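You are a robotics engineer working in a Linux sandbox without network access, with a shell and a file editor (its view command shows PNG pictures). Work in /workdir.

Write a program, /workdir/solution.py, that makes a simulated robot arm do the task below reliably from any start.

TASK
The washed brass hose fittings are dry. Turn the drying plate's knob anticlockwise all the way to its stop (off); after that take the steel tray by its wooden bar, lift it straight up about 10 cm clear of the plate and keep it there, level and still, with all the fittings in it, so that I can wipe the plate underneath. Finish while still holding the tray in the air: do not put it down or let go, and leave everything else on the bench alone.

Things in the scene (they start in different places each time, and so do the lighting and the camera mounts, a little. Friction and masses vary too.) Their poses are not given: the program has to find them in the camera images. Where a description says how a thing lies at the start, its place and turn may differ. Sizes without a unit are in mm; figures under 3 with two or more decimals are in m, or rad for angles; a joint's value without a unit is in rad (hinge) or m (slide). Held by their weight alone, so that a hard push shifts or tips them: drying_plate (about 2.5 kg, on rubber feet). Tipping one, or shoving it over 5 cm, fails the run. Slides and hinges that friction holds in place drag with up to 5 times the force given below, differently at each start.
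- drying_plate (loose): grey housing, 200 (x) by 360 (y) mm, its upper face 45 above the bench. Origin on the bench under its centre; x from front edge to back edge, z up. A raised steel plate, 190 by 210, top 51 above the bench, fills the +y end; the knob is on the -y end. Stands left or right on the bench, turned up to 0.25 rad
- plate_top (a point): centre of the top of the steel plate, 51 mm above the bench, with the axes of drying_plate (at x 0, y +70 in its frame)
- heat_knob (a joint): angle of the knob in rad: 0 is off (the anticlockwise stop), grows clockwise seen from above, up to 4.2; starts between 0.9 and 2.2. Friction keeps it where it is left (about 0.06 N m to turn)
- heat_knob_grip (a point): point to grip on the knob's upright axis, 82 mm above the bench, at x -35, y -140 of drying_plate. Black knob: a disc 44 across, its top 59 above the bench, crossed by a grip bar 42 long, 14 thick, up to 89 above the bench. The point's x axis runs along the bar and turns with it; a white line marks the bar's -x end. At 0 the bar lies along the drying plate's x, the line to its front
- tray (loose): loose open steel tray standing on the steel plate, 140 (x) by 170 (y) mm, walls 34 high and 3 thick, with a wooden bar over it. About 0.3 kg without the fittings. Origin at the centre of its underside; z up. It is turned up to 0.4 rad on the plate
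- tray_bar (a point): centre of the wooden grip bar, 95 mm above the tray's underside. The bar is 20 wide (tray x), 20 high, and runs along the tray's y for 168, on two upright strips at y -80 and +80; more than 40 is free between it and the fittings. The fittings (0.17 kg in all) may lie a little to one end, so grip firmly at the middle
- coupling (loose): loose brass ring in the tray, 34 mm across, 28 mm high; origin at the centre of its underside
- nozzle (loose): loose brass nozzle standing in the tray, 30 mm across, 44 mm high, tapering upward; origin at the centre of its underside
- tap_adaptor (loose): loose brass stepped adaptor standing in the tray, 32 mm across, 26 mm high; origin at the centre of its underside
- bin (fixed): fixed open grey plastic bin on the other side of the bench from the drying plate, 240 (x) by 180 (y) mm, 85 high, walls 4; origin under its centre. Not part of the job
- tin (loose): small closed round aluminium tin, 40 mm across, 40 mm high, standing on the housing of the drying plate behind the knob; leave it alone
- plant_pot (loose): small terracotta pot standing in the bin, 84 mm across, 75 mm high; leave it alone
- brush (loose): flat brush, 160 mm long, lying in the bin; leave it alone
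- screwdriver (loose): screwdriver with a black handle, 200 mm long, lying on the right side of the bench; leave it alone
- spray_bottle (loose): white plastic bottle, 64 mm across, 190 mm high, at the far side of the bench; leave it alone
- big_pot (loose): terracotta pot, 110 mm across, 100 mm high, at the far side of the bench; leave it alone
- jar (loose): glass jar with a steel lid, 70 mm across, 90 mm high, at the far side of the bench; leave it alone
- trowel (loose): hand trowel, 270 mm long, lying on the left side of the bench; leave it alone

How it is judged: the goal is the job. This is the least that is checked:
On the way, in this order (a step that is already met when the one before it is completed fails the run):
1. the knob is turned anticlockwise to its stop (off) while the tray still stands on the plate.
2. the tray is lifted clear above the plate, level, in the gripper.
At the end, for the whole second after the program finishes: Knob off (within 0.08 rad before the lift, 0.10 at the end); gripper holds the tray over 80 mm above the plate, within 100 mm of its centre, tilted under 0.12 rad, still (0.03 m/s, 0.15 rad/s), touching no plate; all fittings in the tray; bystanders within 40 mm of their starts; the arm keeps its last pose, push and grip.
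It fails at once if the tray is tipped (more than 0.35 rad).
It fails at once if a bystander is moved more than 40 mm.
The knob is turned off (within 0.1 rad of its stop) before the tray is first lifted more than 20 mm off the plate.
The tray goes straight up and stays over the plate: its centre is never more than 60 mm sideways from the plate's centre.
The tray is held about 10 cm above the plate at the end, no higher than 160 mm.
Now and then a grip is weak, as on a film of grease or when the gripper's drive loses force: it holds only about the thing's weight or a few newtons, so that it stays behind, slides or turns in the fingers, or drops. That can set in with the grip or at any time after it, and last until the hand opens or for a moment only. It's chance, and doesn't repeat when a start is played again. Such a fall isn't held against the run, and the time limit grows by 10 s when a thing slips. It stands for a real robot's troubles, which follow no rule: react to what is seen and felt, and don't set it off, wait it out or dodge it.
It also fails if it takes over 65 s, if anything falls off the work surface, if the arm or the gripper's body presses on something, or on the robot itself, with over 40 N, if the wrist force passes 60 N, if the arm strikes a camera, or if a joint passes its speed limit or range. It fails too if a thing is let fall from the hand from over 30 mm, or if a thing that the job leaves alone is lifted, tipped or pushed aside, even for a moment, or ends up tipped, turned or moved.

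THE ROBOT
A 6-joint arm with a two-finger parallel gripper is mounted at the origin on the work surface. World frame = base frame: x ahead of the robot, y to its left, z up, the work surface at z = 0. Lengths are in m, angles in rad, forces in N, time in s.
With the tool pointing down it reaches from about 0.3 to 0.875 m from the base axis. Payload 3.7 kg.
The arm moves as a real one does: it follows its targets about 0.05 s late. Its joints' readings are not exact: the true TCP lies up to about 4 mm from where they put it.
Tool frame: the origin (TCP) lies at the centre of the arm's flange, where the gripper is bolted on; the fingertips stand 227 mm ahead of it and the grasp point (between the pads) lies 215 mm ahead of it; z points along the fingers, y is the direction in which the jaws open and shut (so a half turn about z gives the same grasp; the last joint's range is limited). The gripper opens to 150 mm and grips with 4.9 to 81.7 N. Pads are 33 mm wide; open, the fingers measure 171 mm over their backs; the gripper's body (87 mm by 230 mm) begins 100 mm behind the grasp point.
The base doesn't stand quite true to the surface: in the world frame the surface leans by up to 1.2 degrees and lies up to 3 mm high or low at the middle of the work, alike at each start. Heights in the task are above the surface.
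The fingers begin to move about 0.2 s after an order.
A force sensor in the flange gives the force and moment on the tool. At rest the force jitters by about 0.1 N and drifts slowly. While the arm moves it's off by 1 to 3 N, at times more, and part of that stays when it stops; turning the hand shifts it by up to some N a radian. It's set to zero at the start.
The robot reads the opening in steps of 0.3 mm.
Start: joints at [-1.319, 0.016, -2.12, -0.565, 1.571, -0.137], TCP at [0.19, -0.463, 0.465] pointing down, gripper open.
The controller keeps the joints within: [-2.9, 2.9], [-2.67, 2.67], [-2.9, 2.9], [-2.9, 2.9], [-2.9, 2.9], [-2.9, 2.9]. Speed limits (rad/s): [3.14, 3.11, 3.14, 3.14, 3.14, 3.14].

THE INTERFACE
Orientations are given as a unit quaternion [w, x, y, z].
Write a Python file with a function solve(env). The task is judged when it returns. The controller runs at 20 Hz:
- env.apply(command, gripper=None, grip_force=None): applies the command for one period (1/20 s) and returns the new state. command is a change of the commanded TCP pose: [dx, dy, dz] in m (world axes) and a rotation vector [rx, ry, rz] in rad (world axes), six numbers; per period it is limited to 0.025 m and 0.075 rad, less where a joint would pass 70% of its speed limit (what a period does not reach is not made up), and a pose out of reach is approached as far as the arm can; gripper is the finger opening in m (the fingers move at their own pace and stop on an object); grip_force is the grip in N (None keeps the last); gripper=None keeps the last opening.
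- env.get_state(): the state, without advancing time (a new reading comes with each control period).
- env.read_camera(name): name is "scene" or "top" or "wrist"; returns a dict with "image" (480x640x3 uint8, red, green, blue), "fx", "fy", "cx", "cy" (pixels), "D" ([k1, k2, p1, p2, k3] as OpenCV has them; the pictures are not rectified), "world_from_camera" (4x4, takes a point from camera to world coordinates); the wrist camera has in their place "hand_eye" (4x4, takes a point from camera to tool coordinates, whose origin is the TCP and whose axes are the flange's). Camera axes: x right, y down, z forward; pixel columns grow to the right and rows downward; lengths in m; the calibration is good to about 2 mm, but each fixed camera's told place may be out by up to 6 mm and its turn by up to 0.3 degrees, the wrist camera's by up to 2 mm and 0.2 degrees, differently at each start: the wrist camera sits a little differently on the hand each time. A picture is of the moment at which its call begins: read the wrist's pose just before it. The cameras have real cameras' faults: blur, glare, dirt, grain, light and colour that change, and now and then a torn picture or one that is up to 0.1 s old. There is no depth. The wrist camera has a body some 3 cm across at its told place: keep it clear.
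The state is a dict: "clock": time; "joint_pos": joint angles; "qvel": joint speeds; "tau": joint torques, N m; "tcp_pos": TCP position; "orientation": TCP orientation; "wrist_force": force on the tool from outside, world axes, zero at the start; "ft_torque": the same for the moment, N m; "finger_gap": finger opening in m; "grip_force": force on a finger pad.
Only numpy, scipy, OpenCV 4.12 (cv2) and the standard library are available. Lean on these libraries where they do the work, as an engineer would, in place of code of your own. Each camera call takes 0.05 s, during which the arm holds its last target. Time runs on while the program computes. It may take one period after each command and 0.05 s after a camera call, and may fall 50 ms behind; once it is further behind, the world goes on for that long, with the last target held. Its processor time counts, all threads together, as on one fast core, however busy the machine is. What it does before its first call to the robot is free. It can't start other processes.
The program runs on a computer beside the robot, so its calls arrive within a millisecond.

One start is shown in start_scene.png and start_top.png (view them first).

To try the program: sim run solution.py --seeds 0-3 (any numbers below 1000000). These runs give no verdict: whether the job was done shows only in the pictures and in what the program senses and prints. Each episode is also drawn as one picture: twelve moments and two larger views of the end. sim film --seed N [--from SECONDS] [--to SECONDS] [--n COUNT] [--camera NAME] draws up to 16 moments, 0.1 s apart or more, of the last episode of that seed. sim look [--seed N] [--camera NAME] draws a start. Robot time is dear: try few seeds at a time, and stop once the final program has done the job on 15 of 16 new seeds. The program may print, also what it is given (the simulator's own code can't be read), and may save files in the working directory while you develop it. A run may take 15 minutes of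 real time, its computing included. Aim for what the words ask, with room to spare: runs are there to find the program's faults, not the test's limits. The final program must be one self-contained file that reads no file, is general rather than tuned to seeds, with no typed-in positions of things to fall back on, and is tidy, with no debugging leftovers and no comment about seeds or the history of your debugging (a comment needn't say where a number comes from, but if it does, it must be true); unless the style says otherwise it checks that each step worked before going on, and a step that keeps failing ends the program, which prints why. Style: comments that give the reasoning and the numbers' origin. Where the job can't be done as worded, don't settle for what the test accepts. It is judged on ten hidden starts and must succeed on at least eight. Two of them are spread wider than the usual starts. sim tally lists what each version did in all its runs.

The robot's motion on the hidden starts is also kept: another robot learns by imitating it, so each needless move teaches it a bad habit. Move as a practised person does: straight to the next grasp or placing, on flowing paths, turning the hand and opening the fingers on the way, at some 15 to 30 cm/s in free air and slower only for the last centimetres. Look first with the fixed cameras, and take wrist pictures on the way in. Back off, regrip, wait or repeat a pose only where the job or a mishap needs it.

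View /workdir/start_scene.png

View /workdir/start_top.png

```bash
cd /workdir; ls -la; sim --help; sim run --help; sim look --help; sim film --help; nproc; python3 -V
```

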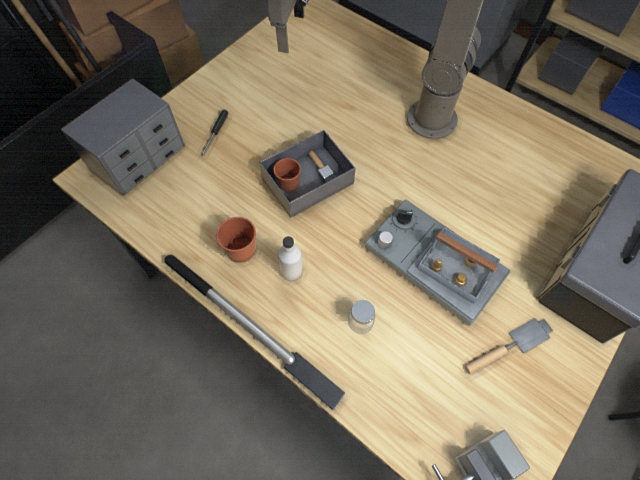

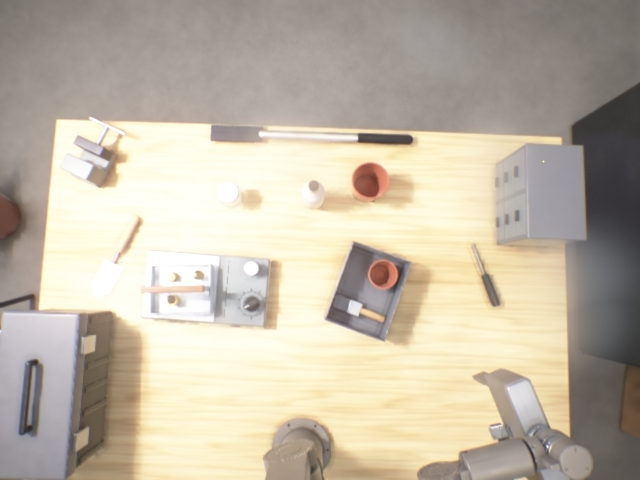

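```text
total 780
drwxr-xr-x  3 agent agent   4096 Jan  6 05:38 .
drwxr-xr-x 23 root  root    4096 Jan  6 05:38 ..
drwxr-xr-x  2 agent agent   4096 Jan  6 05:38 pics
-rw-r--r--  1 agent agent 489527 Jan  1  1970 start_scene.png
-rw-r--r--  1 agent agent 291241 Jan  1  1970 start_top.png
usage: sim [-h] {run,look,film,tally} ...

positional arguments:
  {run,look,film,tally}

options:
  -h, --help            show this help message and exit
usage: sim run [-h] [--seeds SEEDS] [--film] program

positional arguments:
  program

options:
  -h, --help     show this help message and exit
  --seeds SEEDS
  --film
usage: sim look [-h] [--seed SEED] [--camera CAMERA]

options:
  -h, --help       show this help message and exit
  --seed SEED
  --camera CAMERA
usage: sim film [-h] [--seed SEED] [--from START] [--to STOP] [--n N]
                [--camera CAMERA]

options:
  -h, --help       show this help message and exit
  --seed SEED
  --from START
  --to STOP
  --n N
  --camera CAMERA
4
Python 3.13.15
```

```bash
cd /workdir; for s in 1 2; do sim look --seed $s; done; sim look --seed 1 --camera wrist; sim look --seed 1 --camera top; ls -la . pics; sim tally; python3 -c "import cv2,scipy,matplotlib"
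```

```text
picture: /workdir/pics/look_1.png
picture: /workdir/pics/look_2.png
picture: /workdir/pics/look_3.png
picture: /workdir/pics/look_4.png
.:
total 780
drwxr-xr-x  3 agent agent   4096 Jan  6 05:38 .
drwxr-xr-x 23 root  root    4096 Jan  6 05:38 ..
drwxr-xr-x  2 agent agent   4096 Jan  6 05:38 pics
-rw-r--r--  1 agent agent 489527 Jan  1  1970 start_scene.png
-rw-r--r--  1 agent agent 291241 Jan  1  1970 start_top.png

pics:
total 1540
drwxr-xr-x 2 agent agent   4096 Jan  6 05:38 .
drwxr-xr-x 3 agent agent   4096 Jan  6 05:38 ..
-rw-r--r-- 1 agent agent 416534 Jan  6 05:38 look_1.png
-rw-r--r-- 1 agent agent 406841 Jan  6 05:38 look_2.png
-rw-r--r-- 1 agent agent 421113 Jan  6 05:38 look_3.png
-rw-r--r-- 1 agent agent 319263 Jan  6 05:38 look_4.png
no runs yet
Traceback (most recent call last):
  File "<string>", line 1, in <module>
    import cv2,scipy,matplotlib
ModuleNotFoundError: No module named 'matplotlib'
```

View /workdir/pics/look_1.png

View /workdir/pics/look_2.png

View /workdir/pics/look_3.png

View /workdir/pics/look_4.png

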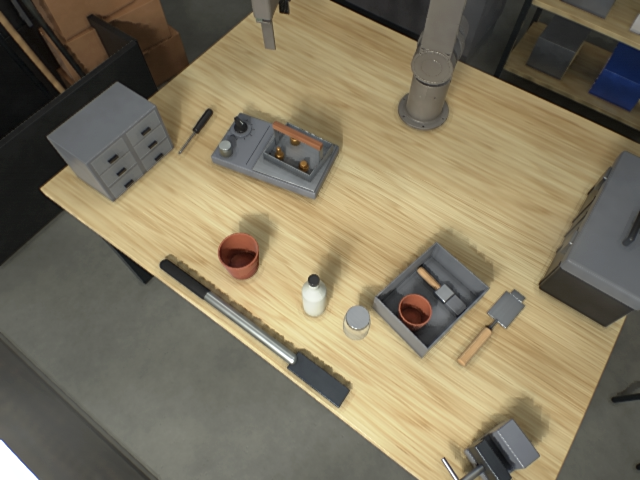

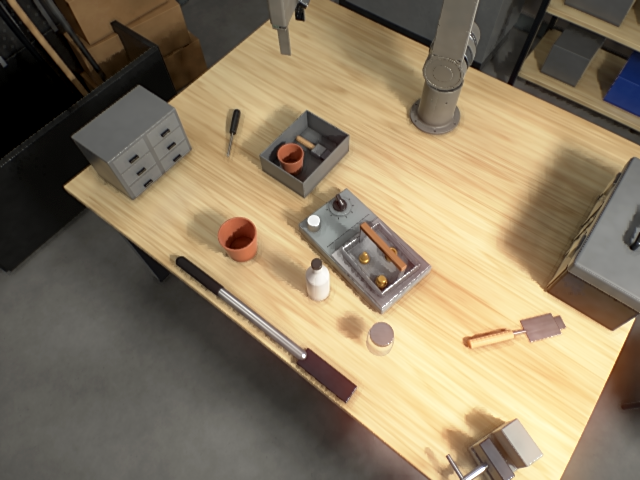

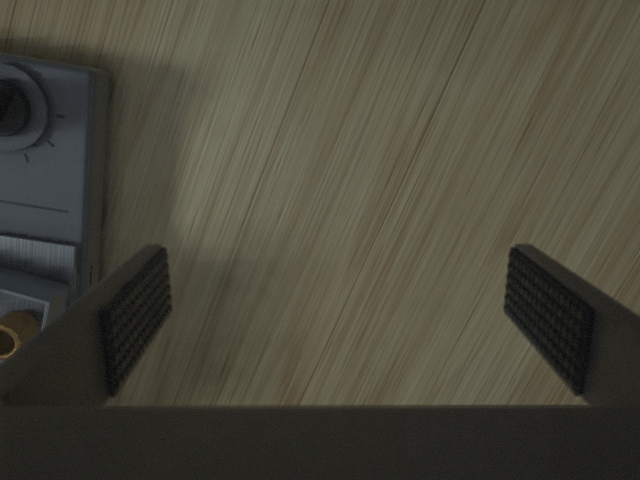

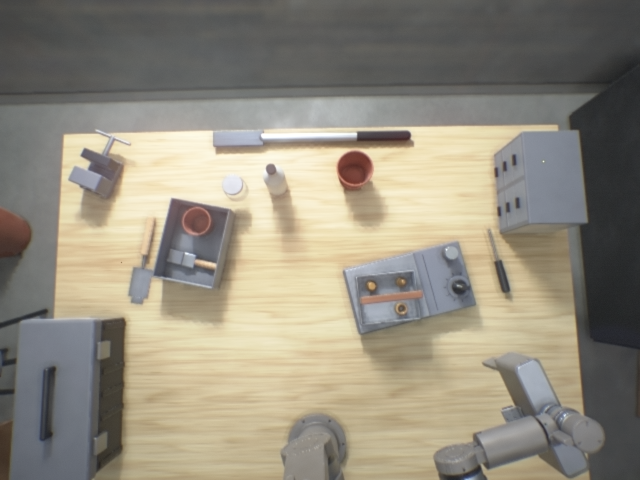

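```bash
cd /workdir; mkdir -p data; cat > probe0.py <<'E'
import pickle, os, glob, numpy as np
def solve(env):
    d={'state':env.get_state()}
    for c in ('top','scene','wrist'):
        d[c]=env.read_camera(c)
    n=len(glob.glob('/workdir/data/start_*.pkl'))
    import time
    pickle.dump(d,open('/workdir/data/start_%d.pkl'%time.time_ns(),'wb'))
    np.set_printoptions(precision=4,suppress=True)
    if n==0:
        print(d['state'])
        for c in ('top','scene','wrist'): print(c,{k:v for k,v in d[c].items() if k!='image'})
E
time sim run probe0.py --seeds 0-11; ls data pics
```

```text
seed 0: ran (1.45 s)
  peaks (forces smoothed over 0.04 s; joint_speed as a share of its limit): {'wrist_N': 0.04, 'joint_speed': 0.0}
seed 1: ran (1.45 s)
  peaks (forces smoothed over 0.04 s; joint_speed as a share of its limit): {'wrist_N': 0.04, 'joint_speed': 0.0}
  printed:
    {'clock': 0.0, 'joint_pos': array([-1.3188,  0.0162, -2.1205, -0.5643,  1.5708, -0.1368]), 'qvel': array([-0.0007, -0.002 , -0.0028,  0.0009,  0.0033,  0.0024]), 'tau': array([ -0.0959, -21.0798,  16.6947,  -4.7553,  -0.0014,   0.0089]), 'tcp_pos': array([ 0.1895, -0.4625,  0.4648]), 'orientation': array([-0.0005,  0.8304, -0.5572, -0.0006]), 'wrist_force': array([0., 0., 0.]), 'ft_torque': array([0.0075, 0.005 , 0.0028]), 'grip_force': 0.0, 'finger_gap': 0.15006}
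    top {'fx': 432.27, 'fy': 431.83, 'cx': 321.58, 'cy': 240.52, 'D': array([-0.0533,  0.0613,  0.0001,  0.0002, -0.0203]), 'world_from_camera': array([[-0.02  , -0.9917,  0.1268,  0.4273],
           [-0.9998,  0.0201, -0.0004, -0.0167],
           [-0.0021, -0.1268, -0.9919,  1.3212],
           [ 0.    ,  0.    ,  0.    ,  1.    ]])}
    scene {'fx': 478.3, 'fy': 478.3, 'cx': 323.5, 'cy': 212.7, 'D': array([ 0.16, -0.22,  0.  ,  0.  ,  0.  ]), 'world_from_camera': array([[-0.5831,  0.7086, -0.3973,  1.1119],
           [ 0.8124,  0.5083, -0.2858,  0.3806],
           [-0.0006, -0.4894, -0.8721,  1.2734],
           [ 0.    ,  0.    ,  0.    ,  1.    ]])}
    wrist {'fx': 489.59, 'fy': 489.59, 'cx': 316.41, 'cy': 217.19, 'D': array([0., 0., 0., 0., 0.]), 'hand_eye': array([[ 0.0007, -0.9695, -0.2452,  0.0797],
           [ 1.    ,  0.0007,  0.0004, -0.011 ],
           [-0.0002, -0.2452,  0.9695,  0.0208],
           [ 0.    ,  0.    ,  0.    ,  1.    ]])}
seed 2: ran (1.45 s)
  peaks (forces smoothed over 0.04 s; joint_speed as a share of its limit): {'wrist_N': 0.04, 'joint_speed': 0.0}
seed 3: ran (1.45 s)
  peaks (forces smoothed over 0.04 s; joint_speed as a share of its limit): {'wrist_N': 0.04, 'joint_speed': 0.0}
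seed 4: ran (1.45 s)
  peaks (forces smoothed over 0.04 s; joint_speed as a share of its limit): {'wrist_N': 0.04, 'joint_speed': 0.0}
seed 5: ran (1.45 s)
  peaks (forces smoothed over 0.04 s; joint_speed as a share of its limit): {'wrist_N': 0.04, 'joint_speed': 0.0}
seed 6: ran (1.45 s)
  peaks (forces smoothed over 0.04 s; joint_speed as a share of its limit): {'wrist_N': 0.04, 'joint_speed': 0.0}
seed 7: ran (1.45 s)
  peaks (forces smoothed over 0.04 s; joint_speed as a share of its limit): {'wrist_N': 0.04, 'joint_speed': 0.0}
seed 8: ran (1.45 s)
  peaks (forces smoothed over 0.04 s; joint_speed as a share of its limit): {'wrist_N': 0.04, 'joint_speed': 0.0}
seed 9: ran (1.45 s)
  peaks (forces smoothed over 0.04 s; joint_speed as a share of its limit): {'wrist_N': 0.04, 'joint_speed': 0.0}
seed 10: ran (1.45 s)
  peaks (forces smoothed over 0.04 s; joint_speed as a share of its limit): {'wrist_N': 0.04, 'joint_speed': 0.0}
seed 11: ran (1.45 s)
  peaks (forces smoothed over 0.04 s; joint_speed as a share of its limit): {'wrist_N': 0.04, 'joint_speed': 0.0}
12 run
data:
start_1799213964497523266.pkl
start_1799213964775641724.pkl
start_1799213966906851896.pkl
start_1799213966978909640.pkl
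start_1799213973734879858.pkl
start_1799213973936691280.pkl
start_1799213976209462330.pkl
start_1799213976382338510.pkl
start_1799213982441744727.pkl
start_1799213982745772583.pkl
start_1799213984491925089.pkl
start_1799213985447086531.pkl

pics:
look_1.png
look_2.png
look_3.png
look_4.png

real	0m27.869s
user	0m0.054s
sys	0m0.004s
```

```bash
cd /workdir; cat > m.py <<'E'
import pickle,glob,cv2,numpy as np
fs=sorted(glob.glob('data/start_*.pkl'))
def ortho(c,z=0.05,res=0.002):
    xs=np.arange(0.8,0.25,-res); ys=np.arange(0.65,-0.65,-res)
    X,Y=np.meshgrid(xs,ys,indexing='ij'); P=np.stack([X,Y,0*X+z],-1).reshape(-1,3)
    T=np.linalg.inv(c['world_from_camera']); K=np.array([[c['fx'],0,c['cx']],[0,c['fy'],c['cy']],[0,0,1]])
    uv=cv2.projectPoints(P,cv2.Rodrigues(T[:3,:3])[0],T[:3,3],K,np.array(c['D']))[0].reshape(*X.shape,2).astype('f4')
    return cv2.remap(c['image'],uv,None,cv2.INTER_CUBIC)
rows=[]
for f in fs:
    d=pickle.load(open(f,'rb')); rows.append(np.hstack([ortho(d['top']),ortho(d['scene'])]))
cv2.imwrite('a.png',np.vstack(rows[:6])[...,::-1]);cv2.imwrite('b.png',np.vstack(rows[6:])[...,::-1])
E
python3 m.py
```

View /workdir/a.png

View /workdir/b.png

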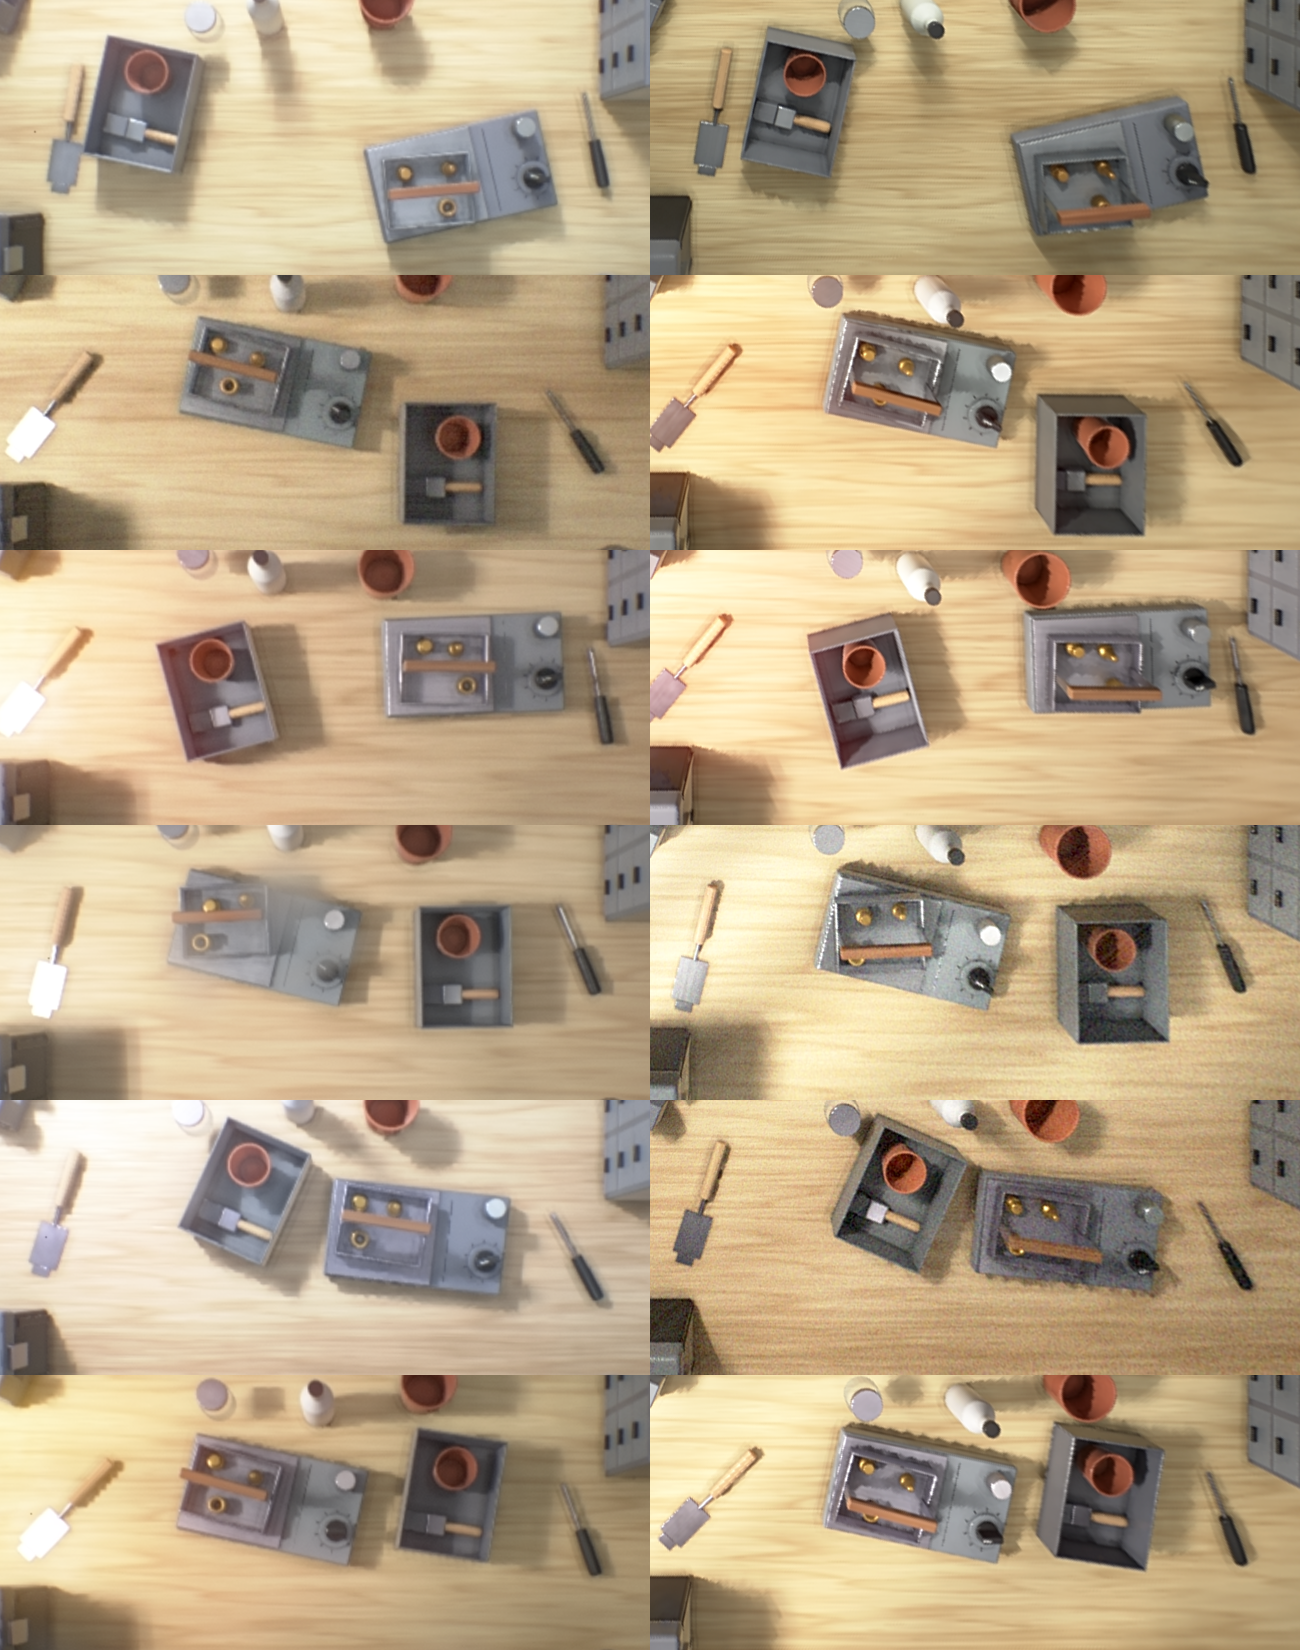

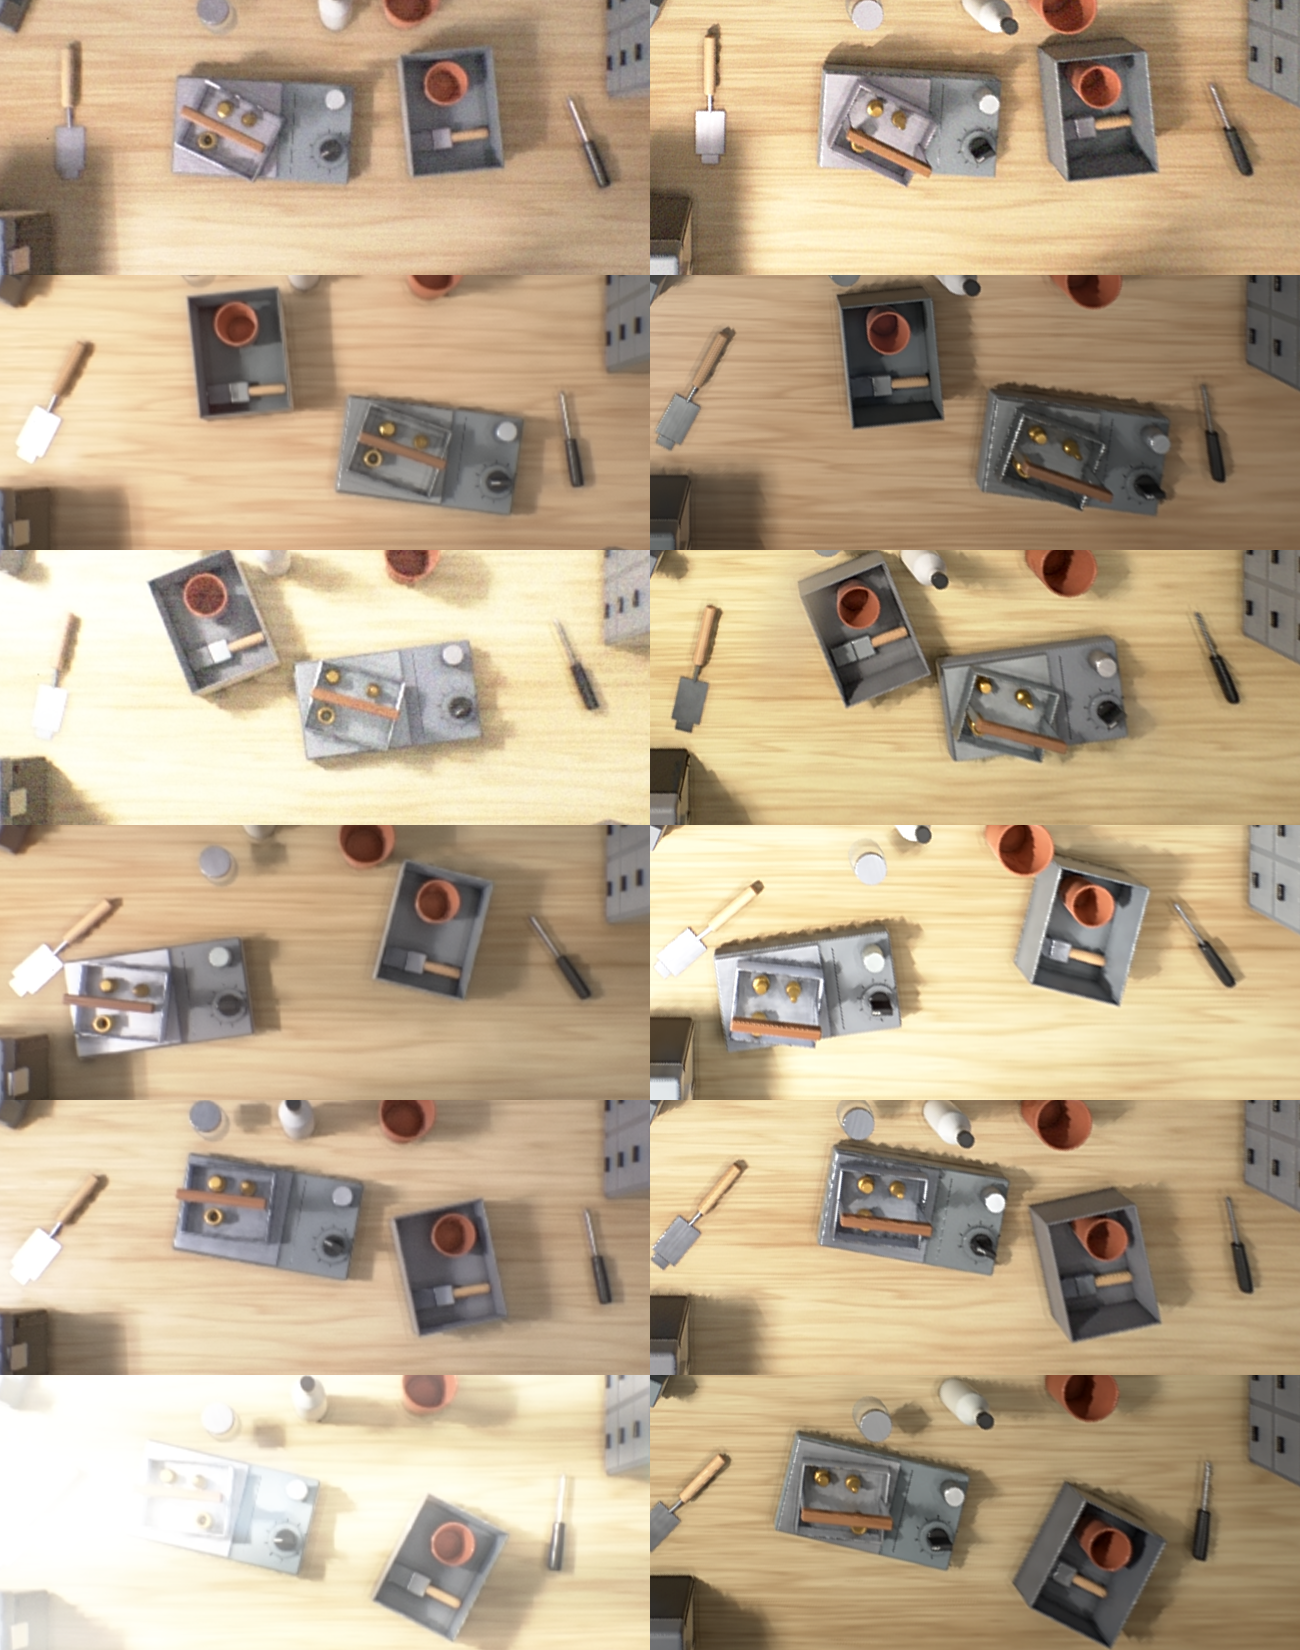

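```bash
cd /workdir; cat > vis.py <<'E'
import cv2, numpy as np
from scipy.spatial.transform import Rotation
cv2.setNumThreads(1)
def rot2(a): return np.array([[np.cos(a),-np.sin(a)],[np.sin(a),np.cos(a)]])
class View:
    def __init__(s,shot,T):
        s.image=shot['image']; s.T=np.asarray(T); s.eye=s.T[:3,3]
        s.f=np.array([shot['fx'],shot['fy']]); s.c=np.array([shot['cx'],shot['cy']]); s.D=np.asarray(shot['D'])
    def project(s,P):
        p=(P-s.eye)@s.T[:3,:3]; u=p[...,:2]/p[...,2:]
        if s.D.any():
            k1,k2,p1,p2,k3=s.D; r=np.minimum((u*u).sum(-1,keepdims=True),0.9)
            u=u*(1+r*(k1+r*(k2+r*k3)))
        return u*s.f+s.c
    def plan(s,xs,ys,z):
        P=np.stack(np.broadcast_arrays(xs[:,None],ys[None],z),-1)
        return cv2.remap(s.image,s.project(P).astype('f4'),None,cv2.INTER_LINEAR,borderMode=cv2.BORDER_REPLICATE).astype('f4')
CELL=0.004
XS=np.arange(0.12,0.92,CELL); YS=np.arange(-0.72,0.72,CELL)
def warmth(im): 
    return np.log((im[...,0]+im[...,1])/2+10)-np.log(im[...,2]+10)
def unit_grad(ch,floor):
    ch=cv2.GaussianBlur(ch,(0,0),1.2)
    gx=cv2.Sobel(ch,-1,0,1)/8; gy=cv2.Sobel(ch,-1,1,0)/8
    m=np.hypot(gx,gy); n=m+floor+cv2.blur(m,(25,25))
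    return gx/n,gy/n
def find_plate(views):
    gx=gy=dark=0
    for v in views:
        im=v.plan(XS,YS,0.03)
        a,b=unit_grad(warmth(im),0.002); gx=gx+a; gy=gy+b
        L=np.log(v.plan(XS,YS,0.07).mean(-1)+10)
        inner=cv2.GaussianBlur(L,(0,0),3); d=cv2.GaussianBlur(L,(0,0),9)-inner
        dark=dark+np.tanh(d/0.15)
    gx,gy=[cv2.GaussianBlur(g,(0,0),1.2) for g in (gx,gy)]
    res=[]
    for yaw in np.arange(-0.6,0.61,0.04):
        R=rot2(yaw); c,s=np.cos(yaw),np.sin(yaw)
        M=np.hstack([R[::-1,::-1],np.zeros((2,1))]); mid=np.array([len(YS),len(XS)])/2; M[:,2]=mid-M[:,:2]@mid
        w=lambda a:cv2.warpAffine(a,M,(len(YS),len(XS)),flags=cv2.INTER_LINEAR|cv2.WARP_INVERSE_MAP)
        ex=cv2.blur(w(c*gx+s*gy),(90,1)); ey=cv2.blur(w(c*gy-s*gx),(1,50)); dk=w(dark)
        sh=lambda a,i,j:a[30+i:len(XS)-30+i,50+j:len(YS)-50+j]
        S=sh(ex,25,0)-sh(ex,-25,0)+sh(ey,0,45)-sh(ey,0,-45)+0.5*sh(dk,-9,-35)
        i,j=np.unravel_index(S.argmax(),S.shape)
        col,row=M@[j+50,i+30,1]
        res.append((S.max(),XS[0]+row*CELL,YS[0]+col*CELL,yaw))
    return np.array(sorted(res)[::-1])
E
cat > m2.py <<'E'
from vis import *
import pickle,glob,time
np.set_printoptions(precision=3,suppress=True)
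T=[]
for f in sorted(glob.glob('data/start_*.pkl')):
    d=pickle.load(open(f,'rb')); vs=[View(d[c],d[c]['world_from_camera']) for c in ('top','scene')]
    t=time.time(); r=find_plate(vs); t=time.time()-t
    far=[q for q in r if np.hypot(*(q[1:3]-r[0,1:3]))>0.04]
    print(r[0],far[0] if far else None,find_plate(vs[:1])[0],find_plate(vs[1:])[0],round(t,3))
    _,x,y,a=r[0]; im=vs[0].image.copy()
    P=np.array([[-.1,-.18],[.1,-.18],[.1,.18],[-.1,.18]])@rot2(a).T+[x,y]
    uv=vs[0].project(np.c_[P,[.045]*4]); cv2.polylines(im,[uv.astype('i4')],True,(255,0,0))
    k=vs[0].project(np.r_[rot2(a)@[-.035,-.14]+[x,y],.07]); cv2.circle(im,tuple(k.astype(int)),2,(0,255,0))
    T.append(im[170:370,100:540])
cv2.imwrite('a.png',np.vstack([np.hstack(T[i:i+3]) for i in range(0,12,3)])[...,::-1])
E
python3 m2.py
```

View /workdir/a.png

```text
[ 5.49   0.453 -0.28   0.24 ] [ 2.65   0.496 -0.276 -0.16 ] [ 3.274  0.449 -0.276  0.2  ] [ 2.783  0.467 -0.28   0.2  ] 0.158
[ 5.949  0.582  0.106 -0.2  ] [ 2.525  0.62   0.086 -0.52 ] [ 3.135  0.589  0.1   -0.2  ] [ 3.125  0.578  0.107 -0.2  ] 0.166
[ 6.218  0.572 -0.298  0.04 ] [ 2.827  0.613 -0.305 -0.32 ] [ 3.275  0.572 -0.298  0.04 ] [ 2.947  0.568 -0.298  0.04 ] 0.125
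[ 5.22   0.567  0.124 -0.24 ] [3.047 0.522 0.129 0.08 ] [ 2.849  0.58   0.125 -0.24 ] [ 3.08   0.562  0.121 -0.24 ] 0.117
[ 5.967  0.53  -0.187 -0.12 ] [ 3.151  0.488 -0.186  0.2  ] [ 3.215  0.53  -0.187 -0.12 ] [ 2.869  0.529 -0.194 -0.12 ] 0.114
[ 6.17   0.55   0.108 -0.2  ] [ 2.513  0.588  0.095 -0.52 ] [ 3.096  0.555  0.111 -0.2  ] [ 3.149  0.55   0.108 -0.2  ] 0.146
[ 6.163  0.545  0.127 -0.04 ] [ 2.496  0.57  -0.044  0.28 ] [ 3.227  0.541  0.127 -0.04 ] [ 2.944  0.545  0.127 -0.04 ] 0.135
[ 5.937  0.435 -0.207 -0.12 ] [ 2.961  0.479 -0.221 -0.4  ] [ 3.277  0.443 -0.208 -0.12 ] [ 2.974  0.43  -0.204 -0.16 ] 0.139
[ 5.732  0.499 -0.123  0.12 ] [ 2.69   0.541 -0.131 -0.28 ] [ 3.005  0.503 -0.127  0.12 ] [ 2.83   0.495 -0.124  0.12 ] 0.129
[5.961 0.458 0.334 0.16 ] [2.583 0.416 0.329 0.48 ] [3.098 0.453 0.338 0.16 ] [2.888 0.458 0.334 0.16 ] 0.155
[ 6.352  0.567  0.118 -0.16 ] [ 2.5    0.406 -0.182  0.2  ] [ 3.155  0.568  0.117 -0.2  ] [ 3.206  0.568  0.122 -0.16 ] 0.128
[ 5.642  0.537  0.206 -0.24 ] [2.344 0.49  0.214 0.16 ] [ 2.408  0.537  0.206 -0.24 ] [ 3.234  0.537  0.206 -0.24 ] 0.141
```

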